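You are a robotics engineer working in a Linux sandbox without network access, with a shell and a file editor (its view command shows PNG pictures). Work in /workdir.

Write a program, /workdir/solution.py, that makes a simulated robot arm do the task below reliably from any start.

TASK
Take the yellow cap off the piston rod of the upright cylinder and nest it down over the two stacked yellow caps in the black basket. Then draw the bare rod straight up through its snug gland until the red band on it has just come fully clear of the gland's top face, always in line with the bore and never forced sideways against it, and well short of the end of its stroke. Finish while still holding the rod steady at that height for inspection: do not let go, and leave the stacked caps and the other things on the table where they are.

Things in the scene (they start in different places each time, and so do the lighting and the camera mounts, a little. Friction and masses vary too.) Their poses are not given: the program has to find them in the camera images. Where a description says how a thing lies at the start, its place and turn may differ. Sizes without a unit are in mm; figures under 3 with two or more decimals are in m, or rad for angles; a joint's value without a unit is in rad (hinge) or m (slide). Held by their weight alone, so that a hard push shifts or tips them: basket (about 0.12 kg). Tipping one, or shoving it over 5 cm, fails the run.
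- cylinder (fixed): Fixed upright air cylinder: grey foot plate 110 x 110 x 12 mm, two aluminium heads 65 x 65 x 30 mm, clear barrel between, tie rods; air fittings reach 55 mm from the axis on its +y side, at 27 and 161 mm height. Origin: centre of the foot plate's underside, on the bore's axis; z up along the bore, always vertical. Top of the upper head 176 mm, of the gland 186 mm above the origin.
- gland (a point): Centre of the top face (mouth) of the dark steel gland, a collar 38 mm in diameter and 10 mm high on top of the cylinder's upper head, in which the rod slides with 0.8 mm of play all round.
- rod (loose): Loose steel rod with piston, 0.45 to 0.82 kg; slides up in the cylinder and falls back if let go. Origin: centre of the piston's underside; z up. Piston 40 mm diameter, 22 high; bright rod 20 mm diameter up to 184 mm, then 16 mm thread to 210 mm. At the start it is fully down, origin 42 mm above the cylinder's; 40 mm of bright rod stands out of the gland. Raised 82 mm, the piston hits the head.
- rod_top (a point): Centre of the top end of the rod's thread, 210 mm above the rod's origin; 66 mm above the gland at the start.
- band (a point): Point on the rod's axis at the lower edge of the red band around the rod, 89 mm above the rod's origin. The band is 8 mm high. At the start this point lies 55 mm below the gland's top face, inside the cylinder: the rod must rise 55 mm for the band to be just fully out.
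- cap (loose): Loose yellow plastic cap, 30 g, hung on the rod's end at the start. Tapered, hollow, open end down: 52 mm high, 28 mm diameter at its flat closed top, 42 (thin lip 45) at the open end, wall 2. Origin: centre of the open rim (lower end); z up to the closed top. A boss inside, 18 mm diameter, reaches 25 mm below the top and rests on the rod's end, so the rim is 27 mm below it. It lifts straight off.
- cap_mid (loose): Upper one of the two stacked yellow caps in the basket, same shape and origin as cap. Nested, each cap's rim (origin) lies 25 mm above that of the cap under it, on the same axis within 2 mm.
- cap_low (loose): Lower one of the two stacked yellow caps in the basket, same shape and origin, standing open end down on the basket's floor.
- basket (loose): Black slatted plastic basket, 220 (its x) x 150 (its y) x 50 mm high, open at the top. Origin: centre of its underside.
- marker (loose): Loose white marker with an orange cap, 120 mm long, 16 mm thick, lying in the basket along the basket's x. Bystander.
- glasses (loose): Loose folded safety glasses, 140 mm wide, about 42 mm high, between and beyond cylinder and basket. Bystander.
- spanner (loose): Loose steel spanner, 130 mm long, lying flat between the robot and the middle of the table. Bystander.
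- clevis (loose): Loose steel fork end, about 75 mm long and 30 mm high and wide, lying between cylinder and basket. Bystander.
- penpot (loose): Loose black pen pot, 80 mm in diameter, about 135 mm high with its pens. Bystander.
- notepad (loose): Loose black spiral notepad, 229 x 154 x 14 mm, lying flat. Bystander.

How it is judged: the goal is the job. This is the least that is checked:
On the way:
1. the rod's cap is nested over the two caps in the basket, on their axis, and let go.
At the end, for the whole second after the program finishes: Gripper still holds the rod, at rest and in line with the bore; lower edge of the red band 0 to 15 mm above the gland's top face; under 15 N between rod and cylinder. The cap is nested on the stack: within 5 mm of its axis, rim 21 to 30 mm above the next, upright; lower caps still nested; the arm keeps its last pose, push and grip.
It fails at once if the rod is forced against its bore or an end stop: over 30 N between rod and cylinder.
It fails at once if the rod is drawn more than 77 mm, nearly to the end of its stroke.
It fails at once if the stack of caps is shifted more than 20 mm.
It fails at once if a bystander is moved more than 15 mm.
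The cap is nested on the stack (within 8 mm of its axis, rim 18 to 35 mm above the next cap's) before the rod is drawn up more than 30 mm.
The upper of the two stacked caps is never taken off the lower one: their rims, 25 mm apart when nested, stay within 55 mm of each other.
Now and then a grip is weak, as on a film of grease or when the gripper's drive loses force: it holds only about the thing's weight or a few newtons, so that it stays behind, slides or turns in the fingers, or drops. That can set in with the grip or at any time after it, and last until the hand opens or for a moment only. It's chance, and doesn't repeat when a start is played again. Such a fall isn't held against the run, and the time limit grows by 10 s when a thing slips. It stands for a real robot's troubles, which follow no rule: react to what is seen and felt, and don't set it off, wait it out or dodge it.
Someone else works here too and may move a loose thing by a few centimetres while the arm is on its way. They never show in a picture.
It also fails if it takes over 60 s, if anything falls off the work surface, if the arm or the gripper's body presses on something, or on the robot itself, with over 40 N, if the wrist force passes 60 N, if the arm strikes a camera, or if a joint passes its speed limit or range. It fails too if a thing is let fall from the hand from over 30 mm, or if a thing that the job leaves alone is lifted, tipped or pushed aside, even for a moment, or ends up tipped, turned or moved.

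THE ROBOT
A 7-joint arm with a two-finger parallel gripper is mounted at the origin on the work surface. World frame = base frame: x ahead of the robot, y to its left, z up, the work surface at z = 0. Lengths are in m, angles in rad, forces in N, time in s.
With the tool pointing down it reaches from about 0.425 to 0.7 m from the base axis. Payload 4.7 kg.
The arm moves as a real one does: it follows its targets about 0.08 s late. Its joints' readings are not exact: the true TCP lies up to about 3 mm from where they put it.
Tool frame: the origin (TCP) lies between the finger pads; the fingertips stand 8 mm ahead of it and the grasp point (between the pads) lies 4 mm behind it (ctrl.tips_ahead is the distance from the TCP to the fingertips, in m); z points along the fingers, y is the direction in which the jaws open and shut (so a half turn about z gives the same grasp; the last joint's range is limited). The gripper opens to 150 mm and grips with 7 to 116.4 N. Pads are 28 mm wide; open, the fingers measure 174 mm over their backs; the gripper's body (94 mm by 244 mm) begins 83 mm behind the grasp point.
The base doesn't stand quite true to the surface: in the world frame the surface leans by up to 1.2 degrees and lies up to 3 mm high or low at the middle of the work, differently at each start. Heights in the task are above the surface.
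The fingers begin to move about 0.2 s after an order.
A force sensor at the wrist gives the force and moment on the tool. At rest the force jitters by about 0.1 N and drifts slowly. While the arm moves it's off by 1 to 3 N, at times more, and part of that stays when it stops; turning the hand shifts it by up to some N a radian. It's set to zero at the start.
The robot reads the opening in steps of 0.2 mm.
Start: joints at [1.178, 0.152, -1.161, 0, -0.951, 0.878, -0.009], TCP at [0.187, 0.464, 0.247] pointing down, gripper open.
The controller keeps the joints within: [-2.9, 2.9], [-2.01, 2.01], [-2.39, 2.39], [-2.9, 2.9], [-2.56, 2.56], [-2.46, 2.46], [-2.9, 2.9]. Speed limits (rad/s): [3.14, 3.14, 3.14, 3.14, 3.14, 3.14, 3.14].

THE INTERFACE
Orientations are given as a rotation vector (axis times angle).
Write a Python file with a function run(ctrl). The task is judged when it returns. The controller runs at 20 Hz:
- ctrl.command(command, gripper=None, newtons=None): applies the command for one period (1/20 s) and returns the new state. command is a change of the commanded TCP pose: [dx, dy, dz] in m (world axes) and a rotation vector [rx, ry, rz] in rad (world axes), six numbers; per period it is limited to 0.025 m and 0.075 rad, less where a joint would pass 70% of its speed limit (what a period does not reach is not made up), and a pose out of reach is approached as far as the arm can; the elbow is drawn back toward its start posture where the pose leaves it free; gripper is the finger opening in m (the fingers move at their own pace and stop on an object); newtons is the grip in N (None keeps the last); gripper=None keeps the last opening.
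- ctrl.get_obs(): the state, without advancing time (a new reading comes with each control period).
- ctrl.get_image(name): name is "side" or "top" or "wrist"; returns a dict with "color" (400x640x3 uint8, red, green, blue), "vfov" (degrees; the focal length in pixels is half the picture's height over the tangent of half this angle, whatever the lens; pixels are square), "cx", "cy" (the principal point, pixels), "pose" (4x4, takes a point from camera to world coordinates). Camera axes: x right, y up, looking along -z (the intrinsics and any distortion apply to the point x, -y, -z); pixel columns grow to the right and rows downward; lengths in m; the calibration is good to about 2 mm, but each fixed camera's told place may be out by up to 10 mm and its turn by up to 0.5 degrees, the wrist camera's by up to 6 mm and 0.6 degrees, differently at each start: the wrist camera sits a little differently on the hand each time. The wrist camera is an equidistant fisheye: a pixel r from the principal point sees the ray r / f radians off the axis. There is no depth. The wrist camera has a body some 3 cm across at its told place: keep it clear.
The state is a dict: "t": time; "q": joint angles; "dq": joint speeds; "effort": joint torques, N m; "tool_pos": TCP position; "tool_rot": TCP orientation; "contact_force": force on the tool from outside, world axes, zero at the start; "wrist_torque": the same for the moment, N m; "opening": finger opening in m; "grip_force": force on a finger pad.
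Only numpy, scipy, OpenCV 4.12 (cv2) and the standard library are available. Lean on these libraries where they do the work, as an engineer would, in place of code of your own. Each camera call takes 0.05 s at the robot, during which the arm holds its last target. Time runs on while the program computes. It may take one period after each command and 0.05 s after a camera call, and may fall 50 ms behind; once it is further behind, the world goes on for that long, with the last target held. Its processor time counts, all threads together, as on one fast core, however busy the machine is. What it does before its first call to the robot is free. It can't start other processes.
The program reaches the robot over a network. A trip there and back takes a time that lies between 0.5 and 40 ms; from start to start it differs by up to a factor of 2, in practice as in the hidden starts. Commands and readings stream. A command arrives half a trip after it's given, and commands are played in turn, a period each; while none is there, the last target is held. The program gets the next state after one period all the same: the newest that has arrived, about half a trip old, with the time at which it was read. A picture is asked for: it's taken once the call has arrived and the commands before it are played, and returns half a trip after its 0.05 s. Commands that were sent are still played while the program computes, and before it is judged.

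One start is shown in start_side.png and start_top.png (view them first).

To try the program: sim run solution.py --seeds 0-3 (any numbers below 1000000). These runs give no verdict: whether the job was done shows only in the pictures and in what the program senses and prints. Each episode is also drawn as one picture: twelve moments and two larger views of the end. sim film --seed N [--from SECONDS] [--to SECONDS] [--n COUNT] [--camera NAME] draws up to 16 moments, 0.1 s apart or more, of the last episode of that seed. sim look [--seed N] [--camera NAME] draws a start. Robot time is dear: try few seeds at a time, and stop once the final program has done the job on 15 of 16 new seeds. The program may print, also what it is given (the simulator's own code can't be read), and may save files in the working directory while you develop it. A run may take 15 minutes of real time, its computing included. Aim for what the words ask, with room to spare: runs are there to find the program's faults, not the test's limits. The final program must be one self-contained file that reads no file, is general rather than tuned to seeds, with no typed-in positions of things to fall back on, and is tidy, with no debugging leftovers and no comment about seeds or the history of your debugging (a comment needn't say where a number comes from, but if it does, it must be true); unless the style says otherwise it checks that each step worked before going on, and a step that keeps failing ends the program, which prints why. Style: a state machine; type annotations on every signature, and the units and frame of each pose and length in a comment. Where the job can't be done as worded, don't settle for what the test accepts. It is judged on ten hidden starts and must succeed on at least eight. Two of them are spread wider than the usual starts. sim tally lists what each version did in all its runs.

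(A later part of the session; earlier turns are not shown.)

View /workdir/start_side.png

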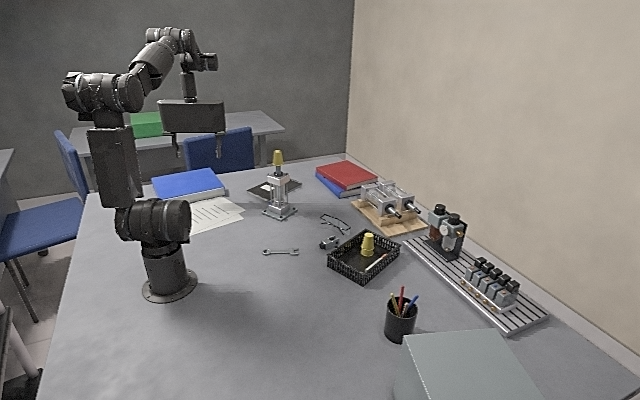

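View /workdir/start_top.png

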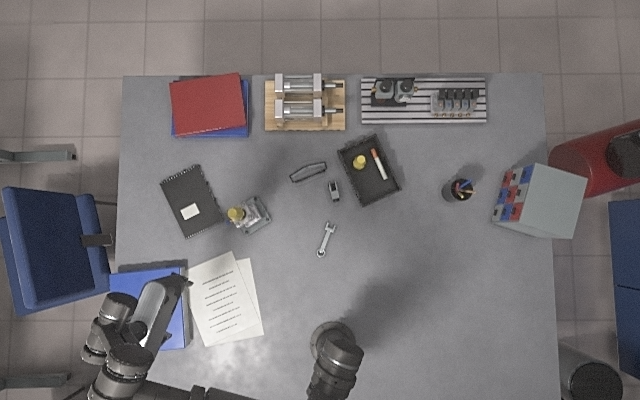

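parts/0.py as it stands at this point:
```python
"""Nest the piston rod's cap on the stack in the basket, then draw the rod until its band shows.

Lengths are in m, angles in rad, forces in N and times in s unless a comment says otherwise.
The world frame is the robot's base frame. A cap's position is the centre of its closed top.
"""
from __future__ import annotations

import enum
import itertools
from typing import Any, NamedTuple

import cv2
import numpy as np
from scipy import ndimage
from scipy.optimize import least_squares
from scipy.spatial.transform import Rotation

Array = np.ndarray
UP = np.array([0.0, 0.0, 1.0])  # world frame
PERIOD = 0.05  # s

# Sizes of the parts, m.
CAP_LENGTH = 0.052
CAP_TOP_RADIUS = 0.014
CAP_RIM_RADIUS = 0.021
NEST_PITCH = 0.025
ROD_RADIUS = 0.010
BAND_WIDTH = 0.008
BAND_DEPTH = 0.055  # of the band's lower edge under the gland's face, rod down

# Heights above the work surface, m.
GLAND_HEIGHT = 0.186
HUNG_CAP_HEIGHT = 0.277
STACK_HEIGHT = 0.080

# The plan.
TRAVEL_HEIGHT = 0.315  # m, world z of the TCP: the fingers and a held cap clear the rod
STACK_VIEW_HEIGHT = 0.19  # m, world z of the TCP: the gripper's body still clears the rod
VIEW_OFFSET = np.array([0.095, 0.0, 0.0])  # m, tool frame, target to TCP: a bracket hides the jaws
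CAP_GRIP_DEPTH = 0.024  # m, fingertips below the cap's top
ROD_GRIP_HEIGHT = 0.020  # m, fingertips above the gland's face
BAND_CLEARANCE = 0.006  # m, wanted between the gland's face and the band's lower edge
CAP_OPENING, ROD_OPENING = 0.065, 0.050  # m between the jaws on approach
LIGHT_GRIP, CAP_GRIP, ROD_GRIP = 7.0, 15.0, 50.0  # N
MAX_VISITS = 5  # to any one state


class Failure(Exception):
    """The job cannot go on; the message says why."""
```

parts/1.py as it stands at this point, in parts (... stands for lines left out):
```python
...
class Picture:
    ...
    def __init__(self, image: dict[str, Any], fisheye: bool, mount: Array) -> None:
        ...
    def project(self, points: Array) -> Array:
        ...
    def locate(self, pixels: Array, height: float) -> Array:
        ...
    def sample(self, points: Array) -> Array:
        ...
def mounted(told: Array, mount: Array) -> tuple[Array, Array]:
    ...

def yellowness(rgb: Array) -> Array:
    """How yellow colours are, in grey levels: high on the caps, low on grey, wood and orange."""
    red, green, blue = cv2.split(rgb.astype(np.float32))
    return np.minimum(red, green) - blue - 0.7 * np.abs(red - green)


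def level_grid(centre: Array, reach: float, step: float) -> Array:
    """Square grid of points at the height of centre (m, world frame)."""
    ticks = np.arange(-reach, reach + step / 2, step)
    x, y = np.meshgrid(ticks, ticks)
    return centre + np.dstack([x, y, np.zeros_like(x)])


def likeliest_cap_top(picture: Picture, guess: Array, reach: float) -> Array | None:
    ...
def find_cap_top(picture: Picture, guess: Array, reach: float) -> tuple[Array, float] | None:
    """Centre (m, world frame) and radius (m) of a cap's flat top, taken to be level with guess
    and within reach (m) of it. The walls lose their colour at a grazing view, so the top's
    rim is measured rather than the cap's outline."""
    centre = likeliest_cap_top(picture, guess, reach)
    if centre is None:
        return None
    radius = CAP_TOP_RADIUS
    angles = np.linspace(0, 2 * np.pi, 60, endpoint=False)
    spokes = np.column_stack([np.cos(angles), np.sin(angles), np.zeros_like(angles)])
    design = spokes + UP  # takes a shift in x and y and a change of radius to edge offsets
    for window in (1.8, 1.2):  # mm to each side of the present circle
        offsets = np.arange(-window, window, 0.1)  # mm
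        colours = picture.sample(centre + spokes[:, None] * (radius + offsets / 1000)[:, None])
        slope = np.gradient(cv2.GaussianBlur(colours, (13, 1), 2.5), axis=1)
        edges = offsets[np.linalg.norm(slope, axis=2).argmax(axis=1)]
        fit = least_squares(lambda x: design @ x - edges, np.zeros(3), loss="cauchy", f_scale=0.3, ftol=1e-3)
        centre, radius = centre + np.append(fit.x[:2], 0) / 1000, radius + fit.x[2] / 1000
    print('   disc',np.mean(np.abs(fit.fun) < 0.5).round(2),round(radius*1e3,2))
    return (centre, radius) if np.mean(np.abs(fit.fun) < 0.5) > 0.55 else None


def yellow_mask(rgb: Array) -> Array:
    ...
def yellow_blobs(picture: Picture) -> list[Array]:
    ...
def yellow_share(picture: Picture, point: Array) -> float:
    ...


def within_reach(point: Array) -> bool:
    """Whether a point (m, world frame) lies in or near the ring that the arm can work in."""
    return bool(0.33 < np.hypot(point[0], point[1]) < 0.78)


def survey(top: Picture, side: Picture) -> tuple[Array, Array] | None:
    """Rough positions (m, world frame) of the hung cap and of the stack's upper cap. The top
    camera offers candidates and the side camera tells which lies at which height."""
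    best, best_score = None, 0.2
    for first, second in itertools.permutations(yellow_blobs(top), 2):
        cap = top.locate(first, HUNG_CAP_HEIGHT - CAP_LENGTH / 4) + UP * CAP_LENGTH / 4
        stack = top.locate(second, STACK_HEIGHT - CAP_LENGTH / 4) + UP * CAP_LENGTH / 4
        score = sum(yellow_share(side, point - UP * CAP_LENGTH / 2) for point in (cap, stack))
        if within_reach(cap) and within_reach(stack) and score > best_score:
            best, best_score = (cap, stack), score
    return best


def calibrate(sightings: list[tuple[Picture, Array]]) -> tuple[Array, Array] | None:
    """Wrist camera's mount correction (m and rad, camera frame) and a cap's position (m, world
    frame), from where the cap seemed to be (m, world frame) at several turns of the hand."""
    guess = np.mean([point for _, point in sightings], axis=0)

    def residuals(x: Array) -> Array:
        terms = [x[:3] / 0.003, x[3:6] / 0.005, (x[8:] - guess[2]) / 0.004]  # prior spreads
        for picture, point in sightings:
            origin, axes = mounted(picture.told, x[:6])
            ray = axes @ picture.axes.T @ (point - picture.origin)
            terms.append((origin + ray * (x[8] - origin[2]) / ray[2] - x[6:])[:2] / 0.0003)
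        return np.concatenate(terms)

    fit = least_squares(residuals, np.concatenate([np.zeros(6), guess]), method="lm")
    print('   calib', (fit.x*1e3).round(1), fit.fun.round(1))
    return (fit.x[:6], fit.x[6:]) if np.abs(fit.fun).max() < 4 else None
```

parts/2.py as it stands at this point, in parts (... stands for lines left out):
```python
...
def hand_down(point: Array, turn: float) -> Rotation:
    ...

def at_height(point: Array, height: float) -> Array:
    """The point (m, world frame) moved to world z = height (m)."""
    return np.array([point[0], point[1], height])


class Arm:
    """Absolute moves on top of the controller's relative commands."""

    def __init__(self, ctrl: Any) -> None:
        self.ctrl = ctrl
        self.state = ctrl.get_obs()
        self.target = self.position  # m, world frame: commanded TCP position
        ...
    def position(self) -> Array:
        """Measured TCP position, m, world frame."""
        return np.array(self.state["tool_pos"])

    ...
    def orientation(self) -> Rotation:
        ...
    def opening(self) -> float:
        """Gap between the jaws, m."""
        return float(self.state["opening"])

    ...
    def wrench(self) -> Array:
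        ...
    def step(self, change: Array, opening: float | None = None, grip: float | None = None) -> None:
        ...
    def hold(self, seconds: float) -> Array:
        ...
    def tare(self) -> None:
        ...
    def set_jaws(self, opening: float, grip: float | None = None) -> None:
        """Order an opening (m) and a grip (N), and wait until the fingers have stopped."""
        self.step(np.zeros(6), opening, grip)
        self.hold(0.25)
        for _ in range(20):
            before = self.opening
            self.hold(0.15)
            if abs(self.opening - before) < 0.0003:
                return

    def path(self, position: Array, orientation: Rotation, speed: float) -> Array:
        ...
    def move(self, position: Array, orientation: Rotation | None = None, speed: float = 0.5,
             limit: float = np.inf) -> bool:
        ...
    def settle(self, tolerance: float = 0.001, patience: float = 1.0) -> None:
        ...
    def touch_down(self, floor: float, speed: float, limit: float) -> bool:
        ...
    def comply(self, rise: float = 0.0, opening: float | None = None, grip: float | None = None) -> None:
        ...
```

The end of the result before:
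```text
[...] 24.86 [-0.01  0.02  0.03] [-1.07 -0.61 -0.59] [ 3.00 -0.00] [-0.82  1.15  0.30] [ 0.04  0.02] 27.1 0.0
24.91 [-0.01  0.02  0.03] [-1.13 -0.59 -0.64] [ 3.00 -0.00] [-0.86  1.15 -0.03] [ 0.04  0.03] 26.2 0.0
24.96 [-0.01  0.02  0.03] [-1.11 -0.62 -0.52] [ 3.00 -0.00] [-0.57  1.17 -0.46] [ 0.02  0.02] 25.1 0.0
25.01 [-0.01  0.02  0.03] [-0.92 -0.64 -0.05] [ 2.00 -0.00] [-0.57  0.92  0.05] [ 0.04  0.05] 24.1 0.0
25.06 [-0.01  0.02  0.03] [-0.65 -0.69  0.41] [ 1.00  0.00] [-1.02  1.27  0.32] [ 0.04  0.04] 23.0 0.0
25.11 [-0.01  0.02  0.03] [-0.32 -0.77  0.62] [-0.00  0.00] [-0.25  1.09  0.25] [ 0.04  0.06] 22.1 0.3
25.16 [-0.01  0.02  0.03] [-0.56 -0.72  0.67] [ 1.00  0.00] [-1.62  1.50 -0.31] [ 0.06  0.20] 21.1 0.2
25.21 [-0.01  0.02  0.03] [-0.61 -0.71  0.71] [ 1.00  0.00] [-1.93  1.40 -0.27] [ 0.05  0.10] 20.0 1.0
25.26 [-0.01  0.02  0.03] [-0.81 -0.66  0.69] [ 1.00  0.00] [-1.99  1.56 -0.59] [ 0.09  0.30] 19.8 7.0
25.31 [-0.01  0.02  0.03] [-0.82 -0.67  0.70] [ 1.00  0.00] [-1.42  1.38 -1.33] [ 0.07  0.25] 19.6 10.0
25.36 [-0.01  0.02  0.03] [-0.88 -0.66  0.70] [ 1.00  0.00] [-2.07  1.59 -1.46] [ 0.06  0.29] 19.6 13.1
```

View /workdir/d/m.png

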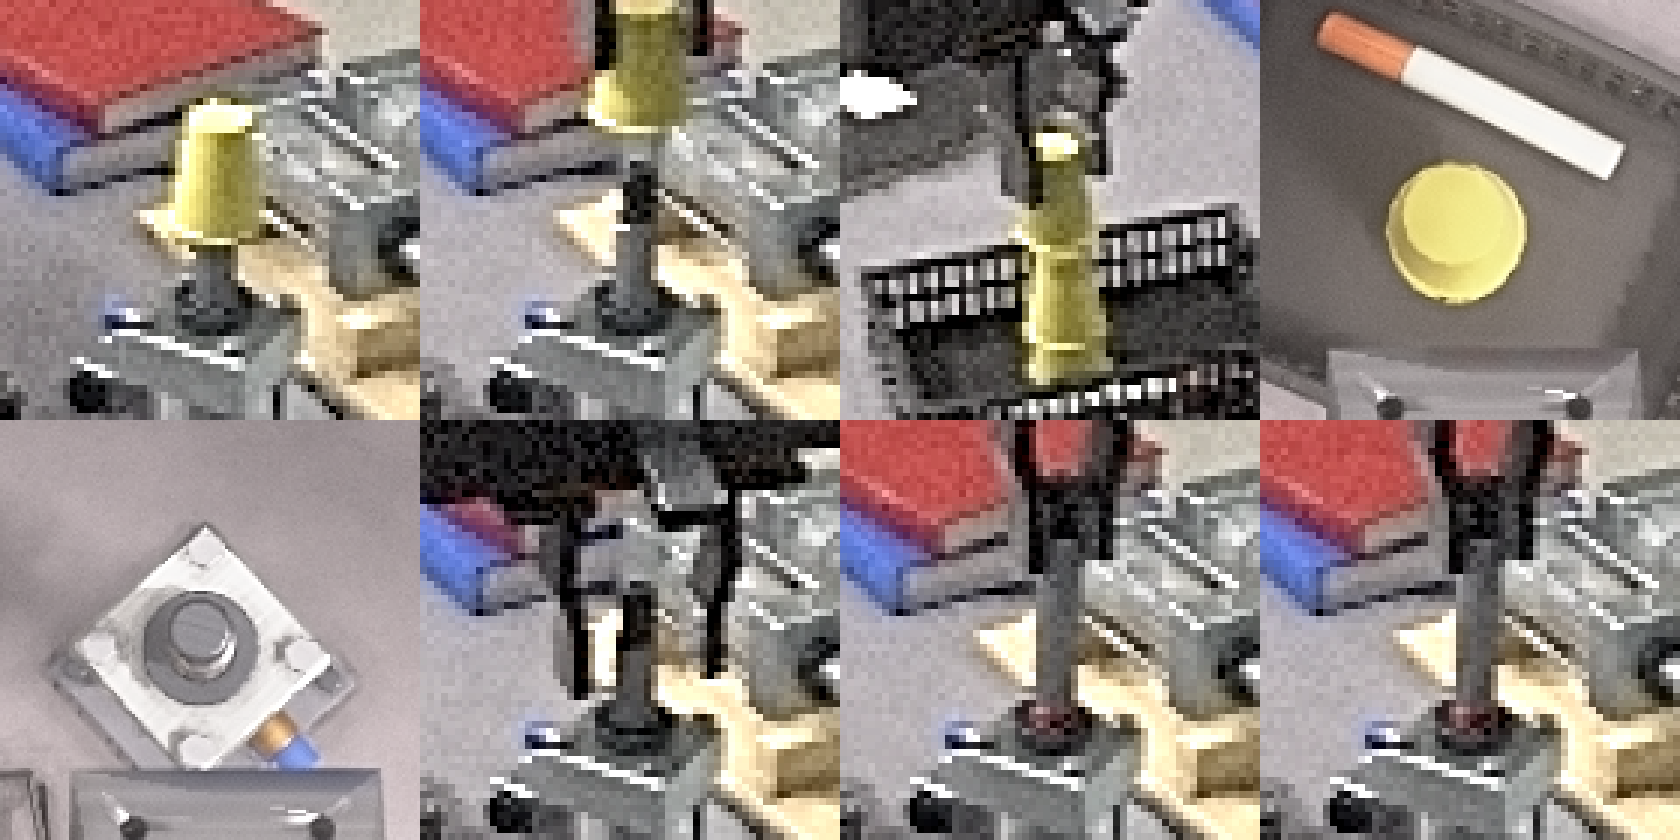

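```bash
cd /workdir; python3 - <<'E'
import re
s=open('parts/0.py').read()
s=s.replace('from typing import Any, NamedTuple','from collections import Counter\nfrom typing import Any, Callable, NamedTuple')
s=s.replace('CAP_RIM_RADIUS = 0.021','CAP_RIM_RADIUS = 0.022')
s=s.replace('''ROD_RADIUS = 0.010
''','''ROD_RADIUS = 0.010
THREAD_RADIUS = 0.008
CYLINDER_RADIUS = 0.055  # with its fittings
''')
s=s.replace('''LIGHT_GRIP, CAP_GRIP''','''BAND_TOLERANCE = 0.0035  # m, between the wanted clearance and the one seen
LIGHT_GRIP, CAP_GRIP''').replace('''CAP_OPENING, ROD_OPENING = 0.065, 0.050  # m between the jaws on approach
''','').replace('''MAX_VISITS = 5  # to any one state''','''CAP_OPENING, ROD_OPENING = 0.065, 0.040  # m between the jaws on approach
WORK_TURN = -np.pi / 2  # rad, see Pose: the gripper's narrow side faces the neighbouring things
PICK_TILT, PLACE_TILT = -0.55, 0.87  # rad, see Pose: the swing that rights a fallen cap
MAX_DRAWS = 3  # tries at drawing the rod
MAX_VISITS = 5  # to any one state''')
open('parts/0.py','w').write(s)

s=open('parts/1.py').read()
s+='''def cap_outline(top: Array, axis: Array, length: float = CAP_LENGTH) -> Array:
    """Points (m, world frame) round both ends of a cap or stack of the given length (m), whose
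    top (m, world frame) faces along the unit vector axis."""
    across = np.linalg.svd(axis[None])[2][1:]
    circle = compass(32) @ across
    return np.vstack([top + CAP_TOP_RADIUS * circle, top - length * axis + CAP_RIM_RADIUS * circle])


def hull(pixels: Array) -> Array:
    """Convex polygon, in whole pixels, round the given ones."""
    return cv2.convexHull(np.round(pixels).astype(np.int32))


def aim_error(side: Picture, cap: Array) -> Array:
    """How far (px) from its predicted place the side camera sees the hung cap (m, world frame)."""
    size, zoom, margin = 48, 6, 10  # px, subpixels a pixel, px
    outline = side.project(cap_outline(cap, UP))
    middle = np.round(outline.mean(axis=0)) + 0.5
    patch = cv2.getRectSubPix(side.rgb, (size, size), tuple(middle))
    seen = cv2.resize(yellowness(patch), None, fx=zoom, fy=zoom, interpolation=cv2.INTER_CUBIC)
    model = np.zeros((zoom * (size - 2 * margin),) * 2, np.float32)
    cv2.fillConvexPoly(model, hull(zoom * (outline - middle) + (len(model) - 1) / 2), 1.0)
    match = cv2.matchTemplate(np.clip(seen, 0, 0.6 * seen.max()), model, cv2.TM_CCOEFF_NORMED)
    return np.array(cv2.minMaxLoc(match)[3]) / zoom - margin


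def rod_redness(side: Picture, gland: Array) -> Array:
    """Redness (grey levels) of the rod's near side at BAND_SCAN above the gland (m, world frame)."""
    facing = bearing(side.origin - gland) + np.linspace(-0.7, 0.7, 7)
    front = 0.85 * ROD_RADIUS * np.column_stack([np.cos(facing), np.sin(facing), np.zeros(7)])
    colours = side.sample(gland + front + BAND_SCAN[:, None, None] * UP)
    return (colours[..., 0] - colours[..., 1]).mean(axis=1)


def band_clearance(gain: Array) -> float | None:
    """Height (m) of the band's lower edge above the gland, from the gain in rod_redness since
    the rod was down. None if no band shows."""
    gain = ndimage.gaussian_filter1d(gain, 3)
    gain -= np.percentile(gain, 30)
    print('   band', gain[::6].round(1))
    if gain.max() < 5:
        return None
    peaks, _ = ndimage.label(gain > gain.max() / 2)
    weights = (gain - gain.max() / 2) * (peaks == peaks[gain.argmax()])
    return float(np.average(BAND_SCAN, weights=weights)) - BAND_WIDTH / 2


def stray_outline(picture: Picture, guess: Array, stack: Array) -> Array | None:
    """Outline (px) of the largest yellow patch near guess that is not the stack (m, world frame)."""
    mask = (yellowness(picture.rgb) > 0.1 * (picture.rgb[..., 0] + 15.0)).astype(np.uint8)
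    near = guess + 0.12 * np.pad(compass(16), ((0, 0), (0, 1)))
    mask &= cv2.fillConvexPoly(np.zeros_like(mask), hull(picture.project(near)), 1)
    for top in (stack, stack - NEST_PITCH * UP):
        cv2.fillConvexPoly(mask, hull(picture.project(cap_outline(top, UP))), 0)
    mask = cv2.morphologyEx(mask, cv2.MORPH_OPEN, cv2.getStructuringElement(cv2.MORPH_ELLIPSE, (5, 5)))
    outlines, _ = cv2.findContours(mask, cv2.RETR_EXTERNAL, cv2.CHAIN_APPROX_SIMPLE)
    outlines = [outline for outline in outlines if cv2.contourArea(outline) > 300]
    return max(outlines, key=cv2.contourArea)[:, 0] if outlines else None


def fit_stray_cap(views: list[tuple[Picture, Array]], floor: float) -> tuple[Array, Array]:
    """Top (m, world frame) and unit axis, from rim to top, of a cap in any attitude just above
    world z = floor (m), from its outlines (px) in several pictures."""
    directions = compass(24).T
    extents = [(outline @ directions).max(axis=0) for _, outline in views]
    middle = views[0][0].locate(views[0][1].mean(axis=0), floor + CAP_RIM_RADIUS)

    def unpack(x: Array) -> tuple[Array, Array]:
        axis = x[3:] / np.linalg.norm(x[3:])
        return x[:3] + axis * CAP_LENGTH / 2, axis

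    def residuals(x: Array) -> Array:
        points = cap_outline(*unpack(x))
        gaps = [(picture.project(points) @ directions).max(axis=0) - extent
                for (picture, _), extent in zip(views, extents)]
        return np.concatenate([*gaps, [(x[2] - middle[2]) / 0.005, np.linalg.norm(x[3:]) - 1]])

    fits = [least_squares(residuals, np.concatenate([middle, axis + 0.05]), loss="soft_l1",
                          x_scale=[0.03] * 3 + [1] * 3, max_nfev=15, ftol=1e-3)
            for axis in np.vstack([np.eye(3), -np.eye(3)])]
    print('   stray',[round(f.cost,1) for f in fits])
    return unpack(min(fits, key=lambda fit: fit.cost).x)


def clear_spot(top: Picture, near: Array) -> Array | None:
    """Middle (m, world frame) of a wide bare patch of table within reach, by preference close
    to near (m, world frame)."""
    step = 0.005  # m
    grid = level_grid(np.zeros(3), 0.8, step)
    edges = cv2.Canny(cv2.GaussianBlur(top.sample(grid), (0, 0), 1.2).astype(np.uint8), 30, 60)
    bare = (cv2.dilate(edges, np.ones((5, 5), np.uint8)) == 0) & (grid[..., 0] > 0)
    _, labels, stats, _ = cv2.connectedComponentsWithStats(bare.astype(np.uint8))
    table = labels == 1 + stats[1:, cv2.CC_STAT_AREA].argmax()
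    room = step * cv2.distanceTransform(table.astype(np.uint8), cv2.DIST_L2, 5)  # m
    usable = (np.abs(np.linalg.norm(grid, axis=2) - 0.53) < 0.06) & (room > 0.09)
    score = np.minimum(room, 0.16) - 0.1 * np.linalg.norm(grid - near, axis=2)
    return grid[usable][score[usable].argmax()] if usable.any() else None


'''
s=s.replace('''def level_grid(''','''def bearing(vector: Array) -> float:
    """Direction (rad about z) of a vector in the world frame."""
    return float(np.arctan2(vector[1], vector[0]))


def compass(count: int) -> Array:
    """Evenly spread unit vectors in a plane."""
    angles = np.linspace(0, 2 * np.pi, count, endpoint=False)
    return np.column_stack([np.cos(angles), np.sin(angles)])


def level_grid(''')
s=s.replace('''    angles = np.linspace(0, 2 * np.pi, 60, endpoint=False)
    spokes = np.column_stack([np.cos(angles), np.sin(angles), np.zeros_like(angles)])
''','''    spokes = np.pad(compass(60), ((0, 0), (0, 1)))
''')
open('parts/1.py','w').write(s)
s=open('parts/0.py').read()
s=s.replace('LIGHT_GRIP, CAP_GRIP','BAND_SCAN = np.arange(-0.010, 0.035, 0.0005)  # m above the gland\'s face: where to look for the band\nLIGHT_GRIP, CAP_GRIP')
open('parts/0.py','w').write(s)
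E
cat > parts/2.py <<'E'
# ---------------------------------------------------------------- motion

class Pose(NamedTuple):
    """A pose of the hand, with the jaws level."""

    position: Array  # m, world frame: the TCP
    turn: float = WORK_TURN  # rad about world z; at 0 the wrist camera's side faces away from the base
    tilt: float = 0.0  # rad about the jaw axis; at 0 the hand points down, above 0 it leans to the camera's side

    @property
    def orientation(self) -> Rotation:
        """Tool frame to world frame."""
        return Rotation.from_euler("yz", [np.pi + self.tilt, bearing(self.position) + self.turn])

    def at_height(self, height: float) -> Pose:
        """The same pose at world z = height (m)."""
        return self._replace(position=np.append(self.position[:2], height))

    def shifted(self, offset: Array) -> Pose:
        """The pose moved by offset (m, tool frame), with its orientation kept."""
        position = self.position + self.orientation.apply(offset)
        return Pose(position, self.turn + bearing(self.position) - bearing(position), self.tilt)


def view_of(point: Array, height: float, turn: float = WORK_TURN) -> Pose:
    """Pose at world z = height (m) from which the wrist camera sees a point (m, world frame)."""
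    return Pose(point, turn).at_height(height).shifted(VIEW_OFFSET)


def eased(seconds: float) -> Array:
    """Share of a smooth move that is done after each of its periods."""
    return (1 - np.cos(np.linspace(0, np.pi, int(seconds / PERIOD) + 2)[1:])) / 2


def hand_fits(pose: Pose, cylinder: Array) -> bool:
    """Whether the wrist can take up a low pose with the gripper's body clear of the cylinder,
    given by a point on its axis (m, world frame)."""
    body = np.array(list(itertools.product(  # m, tool frame
        (-0.047, 0, 0.047), np.linspace(-0.122, 0.122, 9), (-0.087, -0.13, -0.18))))
    gaps = np.linalg.norm((pose.position + pose.orientation.apply(body) - cylinder)[:, :2], axis=1)
    wrist = pose.shifted(np.array([0, 0, -0.38])).position  # m, world frame
    return bool(gaps.min() > CYLINDER_RADIUS and 0.33 < np.hypot(*wrist[:2]) < 0.78 and abs(pose.turn) < 2.7)


def cap_grasps(top: Array, axis: Array, tips_ahead: float) -> list[Pose]:
    """Grasps, best first, of a cap whose top (m, world frame) faces along the unit vector axis.
    tips_ahead: m from the TCP to the fingertips."""
    turns = sorted(np.arange(-3, 4) * np.pi / 4, key=lambda turn: abs(turn - WORK_TURN))
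    if axis[2] > UPRIGHT:
        return [Pose(top - CAP_GRIP_DEPTH * axis + tips_ahead * UP, turn) for turn in turns]
    middle = top - 0.4 * CAP_LENGTH * axis + 0.002 * UP
    if axis[2] < -UPRIGHT:
        return [Pose(middle + 0.02 * UP, turn, PICK_TILT) for turn in turns]
    along, against = (np.angle(sign * np.exp(1j * (bearing(axis) - bearing(middle)))) for sign in (1, -1))
    return [Pose(middle, against, PICK_TILT), Pose(middle, along, -PICK_TILT),
            Pose(middle, against), Pose(middle, along),
            Pose(middle, along, PICK_TILT), Pose(middle, against, -PICK_TILT)]


class Arm:
    """Absolute moves on top of the controller's relative commands."""

    def __init__(self, ctrl: Any) -> None:
        self.ctrl = ctrl
        self.state = ctrl.get_obs()
        camera_side = self.orientation.apply([-1, 0, 0])  # world frame
        self.pose = Pose(self.position, bearing(camera_side) - bearing(self.position))  # as commanded
        self.zero = np.zeros(3)  # N, world axes: wrist force without contact
        self.trims = 0  # readings that settle() has averaged

    @property
    def position(self) -> Array:
        """Measured TCP position, m, world frame."""
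        return np.array(self.state["tool_pos"])

    @property
    def orientation(self) -> Rotation:
        """Measured orientation, tool frame to world frame."""
        return Rotation.from_rotvec(self.state["tool_rot"])

    @property
    def opening(self) -> float:
        """Gap between the jaws, m."""
        return float(self.state["opening"])

    @property
    def force(self) -> Array:
        """Force on the tool since the last tare, N, world axes."""
        return self.state["contact_force"] - self.zero

    def bumped(self) -> bool:
        """Whether the force is more than a slow move in free air gives."""
        return bool(np.linalg.norm(self.force) > 7)

    def step(self, pose: Pose, opening: float | None = None, grip: float | None = None) -> None:
        """Command a nearby pose for one period, and optionally an opening (m) and a grip (N)."""
        turn = (pose.orientation * self.pose.orientation.inv()).as_rotvec()
        self.state = self.ctrl.command(np.concatenate([pose.position - self.pose.position, turn]), opening, grip)
        self.pose = pose

    def hold(self, seconds: float) -> Array:
        """Stand still; returns the mean force (N, world axes)."""
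        forces = []
        for _ in range(round(seconds / PERIOD)):
            self.step(self.pose)
            forces.append(self.force)
        return np.mean(forces, axis=0)

    def tare(self) -> None:
        """Take the present wrist force as zero."""
        self.zero = self.zero + self.hold(0.2)

    def set_jaws(self, opening: float, grip: float) -> None:
        """Order an opening (m) and a grip (N), and wait until the fingers have stopped."""
        self.step(self.pose, opening, grip)
        self.hold(0.25)
        for _ in range(20):
            before = self.opening
            self.hold(0.15)
            if abs(self.opening - before) < 0.0003 or abs(self.opening - opening) < 0.002:
                return

    def move(self, goal: Pose, speed: float = 0.48, stop: Callable[[], bool] | None = None) -> bool:
        """Move smoothly round the base to goal at up to speed (m/s). False if stop() cut it short."""
        start, end = (np.array([np.hypot(*pose.position[:2]), bearing(pose.position), pose.position[2],
                                pose.turn, pose.tilt]) for pose in (self.pose, goal))
        out, swing, rise, turn, tilt = end - start
        length = np.linalg.norm([out, swing * max(start[0], end[0]), rise])  # m
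        angle = np.hypot(max(abs(turn + swing), 0.7 * abs(turn)), 1.5 * tilt)  # rad
        for share in eased(max(np.pi / 2 * max(length / speed, angle / 1.45), np.sqrt(3 * length))):
            radius, azimuth, height, turn, tilt = start + share * (end - start)
            self.step(Pose(np.array([radius * np.cos(azimuth), radius * np.sin(azimuth), height]), turn, tilt))
            if stop is not None and stop():
                return False
        return True

    def settle(self, tolerance: float = 0.001, patience: float = 0.8) -> None:
        """Wait up to patience (s) for the TCP to lie within tolerance (m) of the commanded pose.
        The standing offset between commands and readings is averaged out on the way."""
        self.hold(0.2)
        calm = near = 0
        for _ in range(50):
            turn = (self.pose.orientation * self.orientation.inv()).as_rotvec()
            shift = self.pose.position - self.position
            far = np.linalg.norm(shift) > 0.006 or np.linalg.norm(turn) > 0.04
            self.trims, near = (0, 0) if far else (self.trims + 1, near + 1)
            self.state = self.ctrl.command(np.concatenate([shift, turn]) * max(2 / (10 + self.trims), 0.06))
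            calm = calm + 1 if np.linalg.norm(shift) < tolerance and not far else 0
            if calm == 3 or near * PERIOD >= patience:
                return
        raise Failure(f"the arm cannot reach {self.pose.position.round(3)}")

    def creep(self, rise: float, give: Array, opening: float | None = None, grip: float | None = None) -> None:
        """One period of rising (m) while yielding to force along the world axes flagged in give,
        optionally with an opening (m) and a grip (N)."""
        excess = self.force - np.clip(self.force, -1.0, 1.0)  # N beyond the sensor's drift
        shift = rise * UP + give * np.clip(0.00004 * excess, -0.0003, 0.0003)  # m, world axes
        self.step(self.pose._replace(position=self.pose.position + shift), opening, grip)

    def touch_down(self, floor: float, speed: float, limit: float) -> bool:
        """Sink at speed (m/s) until the upward force stays over limit (N). False if the TCP
        gets to world z = floor (m) first."""
        pushed = 0
        while self.pose.position[2] > floor and pushed < 3:
            self.creep(0 if pushed else -speed * PERIOD, SIDEWAYS)
            pushed = pushed + 1 if self.force[2] > limit else 0
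        return pushed == 3


E
sed -i 's/^PERIOD = /SIDEWAYS = np.array([1.0, 1.0, 0.0])  # flags the level axes of the world frame\nUPRIGHT = 0.85  # least cosine of the lean of a cap that counts as standing\nPERIOD = /' parts/0.py
cat > parts/3.py <<'E'
# ---------------------------------------------------------------- the job

class State(enum.Enum):
    """Steps of the job. Each is carried out by the method of Job with the same name."""

    SURVEY = enum.auto()
    CALIBRATE = enum.auto()
    PICK_CAP = enum.auto()
    CARRY_CAP = enum.auto()
    NEST_CAP = enum.auto()
    CHECK_NEST = enum.auto()
    GRIP_ROD = enum.auto()
    DRAW_ROD = enum.auto()
    INSPECT = enum.auto()
    DONE = enum.auto()
    # Recovery from a failed grip.
    LOOK_AGAIN = enum.auto()
    SEARCH_TABLE = enum.auto()
    MEASURE_STRAY = enum.auto()
    SET_CAP_DOWN = enum.auto()
    RESEAT_ROD = enum.auto()


class Job:
    """The state machine and what it knows of the scene."""

    def __init__(self, ctrl: Any) -> None:
        self.ctrl = ctrl
        self.arm = Arm(ctrl)
        self.parked = self.arm.pose.at_height(TRAVEL_HEIGHT)  # out of the fixed cameras' way
        self.mount = np.zeros(6)  # m and rad, camera frame: correction to the wrist camera's pose
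        self.top, self.side = self.picture("top"), self.picture("side")  # taken with the arm parked
        self.side_error = np.zeros(2)  # px: see aim_error
        self.cap = self.stack = self.gland = np.full(3, np.nan)  # m, world frame, once seen
        self.cap_axis = UP  # world frame, from the rim to the top
        self.held_axis = -UP  # the same in the tool frame, while the cap is held
        self.held_opening = 0.0  # m between the jaws when the cap was gripped
        self.bare_redness = np.zeros_like(BAND_SCAN)  # rod_redness with the rod down
        self.rod_start = 0.0  # m, world z of the TCP when the rod was gripped
        self.visits: Counter[State] = Counter()

    def run(self) -> None:
        """Step through the states until the job is done."""
        state = State.SURVEY
        while state is not State.DONE:
            self.visits[state] += 1
            if self.visits[state] > MAX_VISITS:
                raise Failure(f"{state.name} keeps failing")
            self.report(state.name)
            state = getattr(self, state.name.lower())()

    # Sensing.

    def report(self, text: str) -> None:
        """Print a line with the time."""
        print(f"{self.arm.state['t']:5.1f} s  {text}")

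    def picture(self, name: str) -> Picture:
        """A new picture from the named camera."""
        wrist = name == "wrist"
        return Picture(self.ctrl.get_image(name), wrist, self.mount if wrist else np.zeros(6))

    def sight(self, guess: Array, reach: float) -> tuple[Picture, Array] | None:
        """A wrist picture and the cap top (m, world frame) that it shows within reach (m) of
        guess. The top's apparent size must bear out the height of guess."""
        for _ in range(3):
            picture = self.picture("wrist")
            found = find_cap_top(picture, guess, reach)
            if found is not None and abs(found[1] / CAP_TOP_RADIUS - 1) < 0.06:
                return picture, found[0]
        return None

    def redness(self) -> Array:
        """rod_redness, averaged over several pictures."""
        profiles = []
        for _ in range(4):
            side = self.picture("side")
            side.centre += self.side_error
            profiles.append(rod_redness(side, self.gland))
        return np.mean(profiles, axis=0)

    def cap_lost(self) -> bool:
        """Whether the jaws have closed further than they can on a cap."""
        return self.arm.opening < 2 * CAP_TOP_RADIUS - 0.003

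    def cap_slid(self) -> bool:
        """Whether the jaws have followed the cap's taper since it was gripped."""
        return self.arm.opening < self.held_opening - 0.001

    def rod_held(self) -> bool:
        """Whether the jaws are firmly shut on the bright part of the rod."""
        on_rod = 2 * THREAD_RADIUS + 0.001 < self.arm.opening < 2 * ROD_RADIUS + 0.002
        return on_rod and self.arm.state["grip_force"] > ROD_GRIP / 2

    def travel(self, goal: Pose, stop: Callable[[], bool] | None = None) -> bool:
        """Go up, across and down to goal. False if stop() cut it short."""
        legs = (self.arm.pose.at_height(TRAVEL_HEIGHT)._replace(tilt=0.0),
                goal.at_height(TRAVEL_HEIGHT)._replace(tilt=0.0), goal)
        return all(self.arm.move(leg, stop=stop) for leg in legs)

    # The cap.

    def survey(self) -> State:
        """Find the cap and the stack roughly with the fixed cameras."""
        found = rough_positions(self.top, self.side)
        if found is None:
            self.report("the cap and the stack do not both show")
            self.top, self.side = self.picture("top"), self.picture("side")
            return State.SURVEY
        self.cap, self.stack = found
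        return State.CALIBRATE

    def calibrate(self) -> State:
        """View the cap from three sides, which fixes both it and the wrist camera's mount."""
        self.arm.step(self.arm.pose, CAP_OPENING, CAP_GRIP)
        turns = sorted((-WORK_TURN, 0.0, WORK_TURN), reverse=bool(self.arm.pose.turn > WORK_TURN / 2))
        sightings = []
        for turn in turns:
            for extra in (0.0, 0.3):  # a second try stands further off
                self.travel(view_of(self.cap, TRAVEL_HEIGHT, turn).shifted(extra * VIEW_OFFSET))
                self.arm.settle(0.002, 0.2)
                sighting = self.sight(self.cap, 0.04)
                if sighting is not None:
                    sightings.append(sighting)
                    self.cap = sighting[1]
                    break
        fitted = fit_mount(sightings) if len(sightings) > 1 else None
        if fitted is None:
            self.report("the wrist camera's views of the cap do not agree")
            return State.CALIBRATE
        self.mount, self.cap = fitted
        self.gland = self.cap - (HUNG_CAP_HEIGHT - GLAND_HEIGHT) * UP
        self.side_error = aim_error(self.side, self.cap)
        print('   side',self.side_error)
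        return State.PICK_CAP

    def pick_cap(self) -> State:
        """Grip the cap and lift it straight up."""
        arm = self.arm
        grasps = cap_grasps(self.cap, self.cap_axis, self.ctrl.tips_ahead)
        if self.cap[2] < self.gland[2]:
            grasps = [grasp for grasp in grasps if hand_fits(grasp, self.gland)]
        if not grasps:
            raise Failure("the cap has fallen where the hand cannot get at it")
        grasp = grasps[0]
        self.travel(grasp.at_height(grasp.position[2] + CAP_LENGTH))
        arm.settle(0.002, 0.2)
        arm.tare()
        if not arm.move(grasp, 0.1 if self.cap[2] > self.gland[2] else 0.05, arm.bumped):
            arm.move(arm.pose.at_height(arm.position[2] + 0.003))
        arm.settle()
        arm.set_jaws(0.0, CAP_GRIP)
        self.held_opening = arm.opening
        self.held_axis = grasp.orientation.inv().apply(self.cap_axis)
        print('   held',arm.opening,arm.force, arm.position-grasp.position)
        if not self.cap_lost() and arm.move(grasp.at_height(grasp.position[2] + CAP_LENGTH), 0.1, self.cap_slid):
            return State.CARRY_CAP if self.cap_axis[2] > UPRIGHT else State.SET_CAP_DOWN
        self.report("the cap did not come with the hand")
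        arm.hold(0.2)
        if not self.cap_lost():
            arm.touch_down(grasp.position[2], 0.02, 2.0)
        arm.set_jaws(CAP_OPENING, CAP_GRIP)
        return State.LOOK_AGAIN

    def carry_cap(self) -> State:
        """Carry the cap to the stack, and measure the stack last of all: it may have been moved."""
        for _ in range(3):
            view = view_of(self.stack, STACK_VIEW_HEIGHT)
            close_by = np.linalg.norm(view.position - self.arm.position) < 0.12
            if close_by:
                self.arm.move(view, stop=self.cap_lost)
            else:
                self.travel(view, self.cap_lost)
            self.arm.hold(0.25)
            if self.cap_lost():
                self.report("the cap fell on the way")
                return State.SEARCH_TABLE
            sighting = self.sight(self.stack, 0.07)
            if sighting is None:
                self.arm.move(view.shifted(VIEW_OFFSET / 2))
                self.arm.hold(0.25)
                sighting = self.sight(self.stack, 0.09)
            if sighting is not None:
                shift, self.stack = np.linalg.norm(sighting[1] - self.stack), sighting[1]
                print('   stack',self.stack,shift)
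                if shift < 0.025:
                    return State.NEST_CAP
        raise Failure("the wrist camera cannot find the stack")

    def nest_cap(self) -> State:
        """Lower the cap over the stack until it seats, and let go."""
        arm = self.arm
        seat = self.stack[2] + NEST_PITCH - CAP_GRIP_DEPTH + self.ctrl.tips_ahead  # m, world z of the TCP
        above = Pose(self.stack).at_height(seat + CAP_LENGTH)

        def trouble() -> bool:
            return self.cap_lost() or arm.bumped()

        arm.move(above)
        arm.settle()
        arm.tare()
        if arm.move(above.at_height(seat + 0.010), 0.06, trouble):
            arm.touch_down(seat - 0.012, 0.015, 2.5)
        proud = arm.position[2] - seat  # m
        slid = (self.held_opening - arm.opening) * CAP_LENGTH / (2 * (CAP_RIM_RADIUS - CAP_TOP_RADIUS))  # m
        print('   proud',proud,slid,arm.force)
        if not self.cap_lost() and proud - max(slid, 0) > 0.014:
            self.report(f"the cap caught {1000 * proud:.0f} mm above its seat")
            arm.move(above)
            return State.CARRY_CAP if self.visits[State.NEST_CAP] == 1 else State.SET_CAP_DOWN
        arm.move(arm.pose.at_height(arm.position[2]))
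        arm.set_jaws(CAP_OPENING, CAP_GRIP)
        return State.CHECK_NEST

    def check_nest(self) -> State:
        """See that the stack has grown by one cap, on its axis."""
        self.arm.move(self.arm.pose.at_height(STACK_VIEW_HEIGHT), 0.2)
        for extra in (0.0, 0.3):  # a second try stands further off
            self.arm.move(view_of(self.stack, STACK_VIEW_HEIGHT).shifted(extra * VIEW_OFFSET))
            self.arm.hold(0.25)
            sighting = self.sight(self.stack + NEST_PITCH * UP, 0.02)
            offset = np.inf if sighting is None else np.linalg.norm((sighting[1] - self.stack)[:2])  # m
            if offset < 0.008:
                self.report(f"cap nested, {1000 * offset:.1f} mm from where the stack's axis was")
                return State.GRIP_ROD
        self.report("the cap is not seated on the stack")
        return State.SEARCH_TABLE

    def look_again(self) -> State:
        """See whether the cap still stands where it was."""
        self.travel(view_of(self.cap, TRAVEL_HEIGHT))
        self.arm.hold(0.25)
        sighting = self.sight(self.cap, 0.02) if self.cap_axis[2] > UPRIGHT else None
        if sighting is None:
            return State.MEASURE_STRAY
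        self.cap = sighting[1]
        return State.PICK_CAP

    def search_table(self) -> State:
        """Stand back, and find a fallen cap roughly with the fixed cameras."""
        self.arm.step(self.arm.pose, CAP_OPENING, CAP_GRIP)
        self.travel(self.parked._replace(turn=WORK_TURN))
        self.top = self.picture("top")
        hung = self.gland + (HUNG_CAP_HEIGHT - GLAND_HEIGHT) * UP
        if yellow_share(self.top, hung - CAP_LENGTH / 4 * UP) > 0.2:
            self.cap, self.cap_axis = hung, UP
            return State.LOOK_AGAIN
        points = [self.top.locate(blob, CAP_LENGTH) for blob in yellow_blobs(self.top)]
        points = sorted(filter(within_reach, points), key=lambda point: np.linalg.norm(point - self.stack))
        if not points:
            raise Failure("no cap shows on the table")
        self.cap = points[:2][-1]  # the nearest patch is the stack; a cap that touches it merges with it
        return State.MEASURE_STRAY

    def measure_stray(self) -> State:
        """Find how a fallen cap lies, from two wrist pictures."""
        views = []
        guess = self.cap - CAP_LENGTH / 2 * UP
        for radius in sorted((0.48, 0.62), key=lambda r: abs(r - np.hypot(*self.arm.position[:2]))):  # m from the base
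            self.travel(view_of(guess * radius / np.hypot(*guess[:2]), TRAVEL_HEIGHT).shifted(VIEW_OFFSET / 2))
            self.arm.hold(0.25)
            if np.linalg.norm(guess - self.stack) < 0.15:
                sighting = self.sight(self.stack, 0.03)
                self.stack = self.stack if sighting is None else sighting[1]
            picture = self.picture("wrist")
            outline = stray_outline(picture, guess, self.stack)
            if outline is None:
                self.report("the cap is not where it was expected")
                return State.SEARCH_TABLE
            views.append((picture, outline))
        self.cap, self.cap_axis = fit_stray_cap(views, self.cap[2] - CAP_LENGTH)
        print('   ',self.cap,self.cap_axis)
        if self.cap_axis[2] > UPRIGHT:
            self.travel(view_of(self.cap, TRAVEL_HEIGHT))
            self.arm.hold(0.25)
            sighting = self.sight(self.cap, 0.015)
            if sighting is not None:
                self.cap, self.cap_axis = sighting[1], UP
        return State.PICK_CAP

    def set_cap_down(self) -> State:
        """Put the cap on bare table for a fresh grip, swinging it towards upright on the way."""
        arm = self.arm
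        spot = clear_spot(self.top, arm.position)
        if spot is None:
            raise Failure("there is no room on the table to put the cap down")
        upright_tilt = np.arctan2(self.held_axis[0], -self.held_axis[2])  # rad, see Pose
        if self.cap_axis[2] < -UPRIGHT:
            tilt = PLACE_TILT  # onto its side first
        elif abs(upright_tilt) < PLACE_TILT + 0.45:  # from that lean it rocks upright by itself
            tilt = np.clip(upright_tilt, -PLACE_TILT, PLACE_TILT)
        else:
            tilt = arm.pose.tilt  # as it lay, but now with room all round
        away = np.sign(bearing(spot) - bearing(self.gland))
        place = Pose(spot, away * np.copysign(np.pi / 2, tilt), tilt).at_height(0.06)
        print('   spot',spot,upright_tilt,place)
        if np.linalg.norm((spot - arm.position)[:2]) < 0.1:
            arm.move(place, stop=self.cap_lost)
        else:
            self.travel(place, self.cap_lost)
        if self.cap_lost():
            self.report("the cap fell on the way")
            return State.SEARCH_TABLE
        arm.settle(0.002, 0.2)
        arm.tare()
        arm.touch_down(0.0, 0.03, 2.0)
        self.cap = np.append(arm.position[:2], CAP_LENGTH)
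        arm.move(arm.pose.at_height(arm.position[2] + 0.001))
        arm.set_jaws(CAP_OPENING, CAP_GRIP)
        arm.move(arm.pose.at_height(0.1))
        return State.MEASURE_STRAY

    # The rod.

    def grip_rod(self) -> State:
        """Close gently on the bright rod, letting it draw the hand onto its axis."""
        arm = self.arm
        grasp = Pose(self.gland + (ROD_GRIP_HEIGHT + self.ctrl.tips_ahead) * UP)
        if self.visits[State.GRIP_ROD] == 1:
            arm.step(arm.pose, ROD_OPENING, LIGHT_GRIP)
            self.travel(grasp.at_height(grasp.position[2] + BAND_DEPTH + BAND_CLEARANCE))
            self.bare_redness = self.redness()
        arm.tare()
        if not arm.move(grasp, 0.1, arm.bumped):
            self.report("the fingers touched something on the way down the rod")
            arm.move(grasp.at_height(arm.position[2] + 0.02))
            arm.set_jaws(CAP_OPENING, LIGHT_GRIP)
            return State.GRIP_ROD
        arm.settle()
        arm.tare()
        for opening in np.linspace(3 * ROD_RADIUS, 1.4 * ROD_RADIUS, 16):
            arm.creep(0.0, SIDEWAYS + UP, opening, LIGHT_GRIP)
        for grip in np.minimum(np.linspace(LIGHT_GRIP, 1.4 * ROD_GRIP, 20), ROD_GRIP):
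            arm.creep(0.0, SIDEWAYS + UP, 0.0, grip)
        self.rod_start = arm.position[2]
        if not self.rod_held():
            self.report("the grip on the rod is poor")
            return State.RESEAT_ROD
        return State.DRAW_ROD

    def draw_rod(self) -> State:
        """Draw the rod up, yielding sideways so that it follows the bore."""
        arm = self.arm
        goal = self.rod_start + BAND_DEPTH + BAND_CLEARANCE  # m, world z of the TCP
        doubts = 0
        for rise in (goal - arm.pose.position[2]) * np.diff(eased(3.0), prepend=0):
            arm.creep(rise, SIDEWAYS)
            if np.linalg.norm(arm.force[:2]) > 12 or arm.force[2] < -20:
                return self.redraw("the rod binds in its bore")
            weightless = arm.position[2] > self.rod_start + 0.005 and arm.force[2] > -2.5
            doubts = doubts + 1 if weightless or not self.rod_held() else 0
            if doubts == 5:
                return self.redraw("the rod slipped")
        for _ in range(10):
            arm.creep(0.1 * (goal - arm.position[2]), SIDEWAYS)
        return State.INSPECT

    def inspect(self) -> State:
        """See and feel, twice over, that the rod hangs free with its band clear of the gland."""
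        for _ in range(2):
            force = self.arm.hold(0.25)
            seen = band_clearance(self.redness() - self.bare_redness)
            if seen is None:
                return self.redraw("the band does not show")
            felt = self.arm.position[2] - self.rod_start - BAND_DEPTH  # m
            sideways = np.linalg.norm(force[:2])  # N
            self.report(f"band clear by {1000 * seen:.1f} mm as seen, {1000 * felt:.1f} mm by the arm's travel; "
                        f"load {-force[2]:.1f} N, sideways {sideways:.1f} N")
            if abs(seen - BAND_CLEARANCE) > BAND_TOLERANCE or not self.rod_held():
                return self.redraw("the rod is not held at its height")
            if sideways > 6:
                return self.redraw("the rod leans on its bore")
        return State.DONE

    def redraw(self, reason: str) -> State:
        """Start the draw again, or give up with the rod still in the hand."""
        if self.visits[State.DRAW_ROD] >= MAX_DRAWS:
            raise Failure(reason)
        self.report(reason)
        return State.RESEAT_ROD

    def reseat_rod(self) -> State:
        """Lower the rod until the cylinder bears its weight, and open for a fresh grip."""
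        self.arm.touch_down(self.rod_start - 0.003, 0.018, -0.5)
        self.arm.set_jaws(ROD_OPENING, LIGHT_GRIP)
        return State.GRIP_ROD


def run(ctrl: Any) -> None:
    """Do the job, or print why it could not be done."""
    job = Job(ctrl)
    try:
        job.run()
        job.report("done: holding the rod for inspection")
    except Failure as failure:
        job.report(f"stopped: {failure}")
E
sed -i 's/^def survey(/def rough_positions(/; s/^def calibrate(/def fit_mount(/' parts/1.py
cat parts/?.py wrap.py > dev.py; sim run dev.py --seeds 3-6
```

```text
seed 3: ran (37.56 s)
  peaks (forces smoothed over 0.04 s; joint_speed as a share of its limit): {'wrist_N': 9.26, 'joint_speed': 0.5}
  printed:
      0.0 s  SURVEY
      0.0 s  CALIBRATE
       disc 0.83 13.6
       disc 0.88 13.44
       disc 0.78 13.6
       calib [  -0.5    0.7   -0.     0.5    0.2    0.2  512.8 -282.8  277.2] [-0.2  0.2 -0.   0.1  0.   0.   0.   0.5  0.1 -0.6  0.3  0.1 -0.4]
       side [1.5    2.6667]
      9.8 s  PICK_CAP
       held 0.031042 [ 0.0261 -0.236   0.0893] [ 0.0003 -0.0001  0.    ]
     14.5 s  CARRY_CAP
       disc 1.0 14.01
       stack [0.5638 0.2604 0.08  ] 0.016581261581057664
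     17.7 s  NEST_CAP
       proud 0.005288819897214608 0.0 [-0.6494  0.4902  6.2723]
     21.9 s  CHECK_NEST
       disc 0.97 14.1
     23.5 s  cap nested, 1.6 mm from where the stack's axis was
     23.5 s  GRIP_ROD
     31.5 s  DRAW_ROD
     35.0 s  INSPECT
       band [-0.8 -0.5  0.4  2.3  6.  10.6 14.2 14.7 13.9  9.8  5.3  1.9  0.2 -0.6 -0.9 -0.8]
     35.3 s  band clear by 6.8 mm as seen, 6.2 mm by the arm's travel; load 6.2 N, sideways 0.4 N
       band [-0.9 -0.4  0.5  2.5  6.  10.8 14.3 14.7 13.9  9.9  5.4  1.8  0.1 -0.6 -0.9 -0.8]
     35.9 s  band clear by 6.7 mm as seen, 6.3 mm by the arm's travel; load 6.2 N, sideways 0.4 N
     35.9 s  done: holding the rod for inspection
    log 5458
seed 4: ran (33.41 s)
  peaks (forces smoothed over 0.04 s; joint_speed as a share of its limit): {'wrist_N': 12.84, 'joint_speed': 0.51}
  printed:
      0.0 s  SURVEY
      0.0 s  CALIBRATE
       disc 0.88 13.4
       disc 0.95 13.49
       disc 0.75 13.88
       calib [  0.2   0.3  -1.3  -0.    0.1  -0.2 617.4 263.8 279.2] [ 0.1  0.1 -0.4 -0.   0.  -0.   0.6  0.6  0.5 -1.2  0.1  0.5 -0.6]
       side [-1.1667  0.8333]
      8.2 s  PICK_CAP
       held 0.032164 [-0.0094  0.0729 -0.4944] [ 0.0008 -0.0006 -0.0004]
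     12.9 s  CARRY_CAP
       disc 0.87 13.93
       stack [ 0.5502 -0.1712  0.08  ] 0.015960418151765205
     15.1 s  NEST_CAP
       proud 0.005095157684627538 0.0 [-1.5547  0.4273  9.6947]
     19.4 s  CHECK_NEST
       disc 0.85 13.82
     21.0 s  cap nested, 0.6 mm from where the stack's axis was
     21.0 s  GRIP_ROD
     27.3 s  DRAW_ROD
     30.9 s  INSPECT
       band [-0.5  0.9  3.5  7.  10.6 13.3 14.6 13.7 10.9  7.1  3.2  0.1 -2.  -3.2 -3.6 -3.6]
     31.1 s  band clear by 4.1 mm as seen, 6.2 mm by the arm's travel; load 6.2 N, sideways 0.5 N
       band [-0.7  0.6  2.8  6.2  9.6 12.3 13.9 13.5 11.3  7.9  3.9  0.5 -1.8 -2.9 -3.5 -3.6]
     31.7 s  band clear by 4.8 mm as seen, 5.6 mm by the arm's travel; load 5.8 N, sideways 0.3 N
     31.7 s  done: holding the rod for inspection
    log 6859
seed 5: ran (40.06 s)
  peaks (forces smoothed over 0.04 s; joint_speed as a share of its limit): {'wrist_N': 8.29, 'joint_speed': 0.51}
  printed:
      0.0 s  SURVEY
      0.0 s  CALIBRATE
       disc 0.93 13.3
       disc 0.97 13.22
       disc 0.88 13.2
       calib [  -2.2   -2.7   -0.9   -1.8    1.4    0.2  461.4 -113.3  277.5] [-0.7 -0.9 -0.3 -0.4  0.3  0.   0.1  0.4  0.4 -0.7  0.   0.3 -0.4]
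       side [-1.     -0.3333]
      8.8 s  PICK_CAP
       held 0.031229 [-0.2021  0.0384 -0.3708] [-0.0001 -0.0006  0.0001]
     13.1 s  CARRY_CAP
       disc 0.72 13.82
       stack [0.5131 0.309  0.08  ] 0.01698359444284921
     16.0 s  NEST_CAP
       proud 0.008743633226512504 0.0 [-0.1722 -0.4272  7.8479]
     20.0 s  CHECK_NEST
       disc 0.85 14.04
     21.6 s  cap nested, 1.2 mm from where the stack's axis was
     21.6 s  GRIP_ROD
     29.1 s  DRAW_ROD
     30.4 s  the rod slipped
     30.4 s  RESEAT_ROD
     31.1 s  GRIP_ROD
     34.0 s  DRAW_ROD
     37.5 s  INSPECT
       band [-0.7  0.   1.7  4.9  9.3 14.  17.2 17.2 13.9  9.1  4.6  1.2 -0.8 -1.4 -1.5 -1.3]
     37.8 s  band clear by 5.5 mm as seen, 6.2 mm by the arm's travel; load 7.9 N, sideways 0.1 N
       band [-0.6 -0.   1.6  4.8  9.3 14.1 17.3 17.4 14.2  9.3  4.8  1.4 -0.5 -1.3 -1.4 -1.2]
     38.4 s  band clear by 5.5 mm as seen, 6.2 mm by the arm's travel; load 8.0 N, sideways 0.1 N
     38.4 s  done: holding the rod for inspection
    log 8156
seed 6: ran (31.12 s, 0.05 s of it while the program computed)
  peaks (forces smoothed over 0.04 s; joint_speed as a share of its limit): {'wrist_N': 10.9, 'joint_speed': 0.52}
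  printed:
      0.0 s  SURVEY
      0.0 s  CALIBRATE
       disc 0.9 14.19
       disc 0.8 14.17
       disc 0.92 14.14
       calib [ -2.    0.6  -0.8   0.2   1.3   0.6 462.7 131.7 278.5] [-0.7  0.2 -0.3  0.   0.3  0.1  0.4  0.3  0.6 -0.9 -0.3  0.5 -0.3]
       side [ 0.6667 -2.    ]
      7.7 s  PICK_CAP
       held 0.032912 [-0.2857  0.358  -0.0731] [-0.0001  0.0002  0.0001]
     11.7 s  CARRY_CAP
       disc 0.82 14.68
       stack [ 0.4808 -0.2119  0.08  ] 0.007040694299215574
     13.6 s  NEST_CAP
       proud 0.0009827643155907867 -0.000607749999999999 [-1.7114  0.7842 10.8846]
     17.5 s  CHECK_NEST
       disc 0.88 14.36
     19.1 s  cap nested, 0.4 mm from where the stack's axis was
     19.1 s  GRIP_ROD
     25.0 s  DRAW_ROD
     28.6 s  INSPECT
       band [-1.4 -0.9  0.6  2.9  6.3 10.2 13.2 14.4 13.2 10.   6.3  2.9  0.4 -1.2 -1.9 -1.9]
     28.8 s  band clear by 7.0 mm as seen, 5.9 mm by the arm's travel; load 6.4 N, sideways 0.1 N
       band [-1.4 -0.7  0.9  3.3  6.6 10.2 13.1 14.3 13.2 10.   6.2  2.6  0.1 -1.3 -2.  -2.3]
     29.4 s  band clear by 6.9 mm as seen, 5.9 mm by the arm's travel; load 6.3 N, sideways 0.0 N
     29.4 s  done: holding the rod for inspection
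    log 4471
seed 3 drawn, picture: /workdir/pics/film_9_3.png
seed 4 drawn, picture: /workdir/pics/film_9_4.png
seed 5 drawn, picture: /workdir/pics/film_9_5.png
seed 6 drawn, picture: /workdir/pics/film_9_6.png
4 run
```

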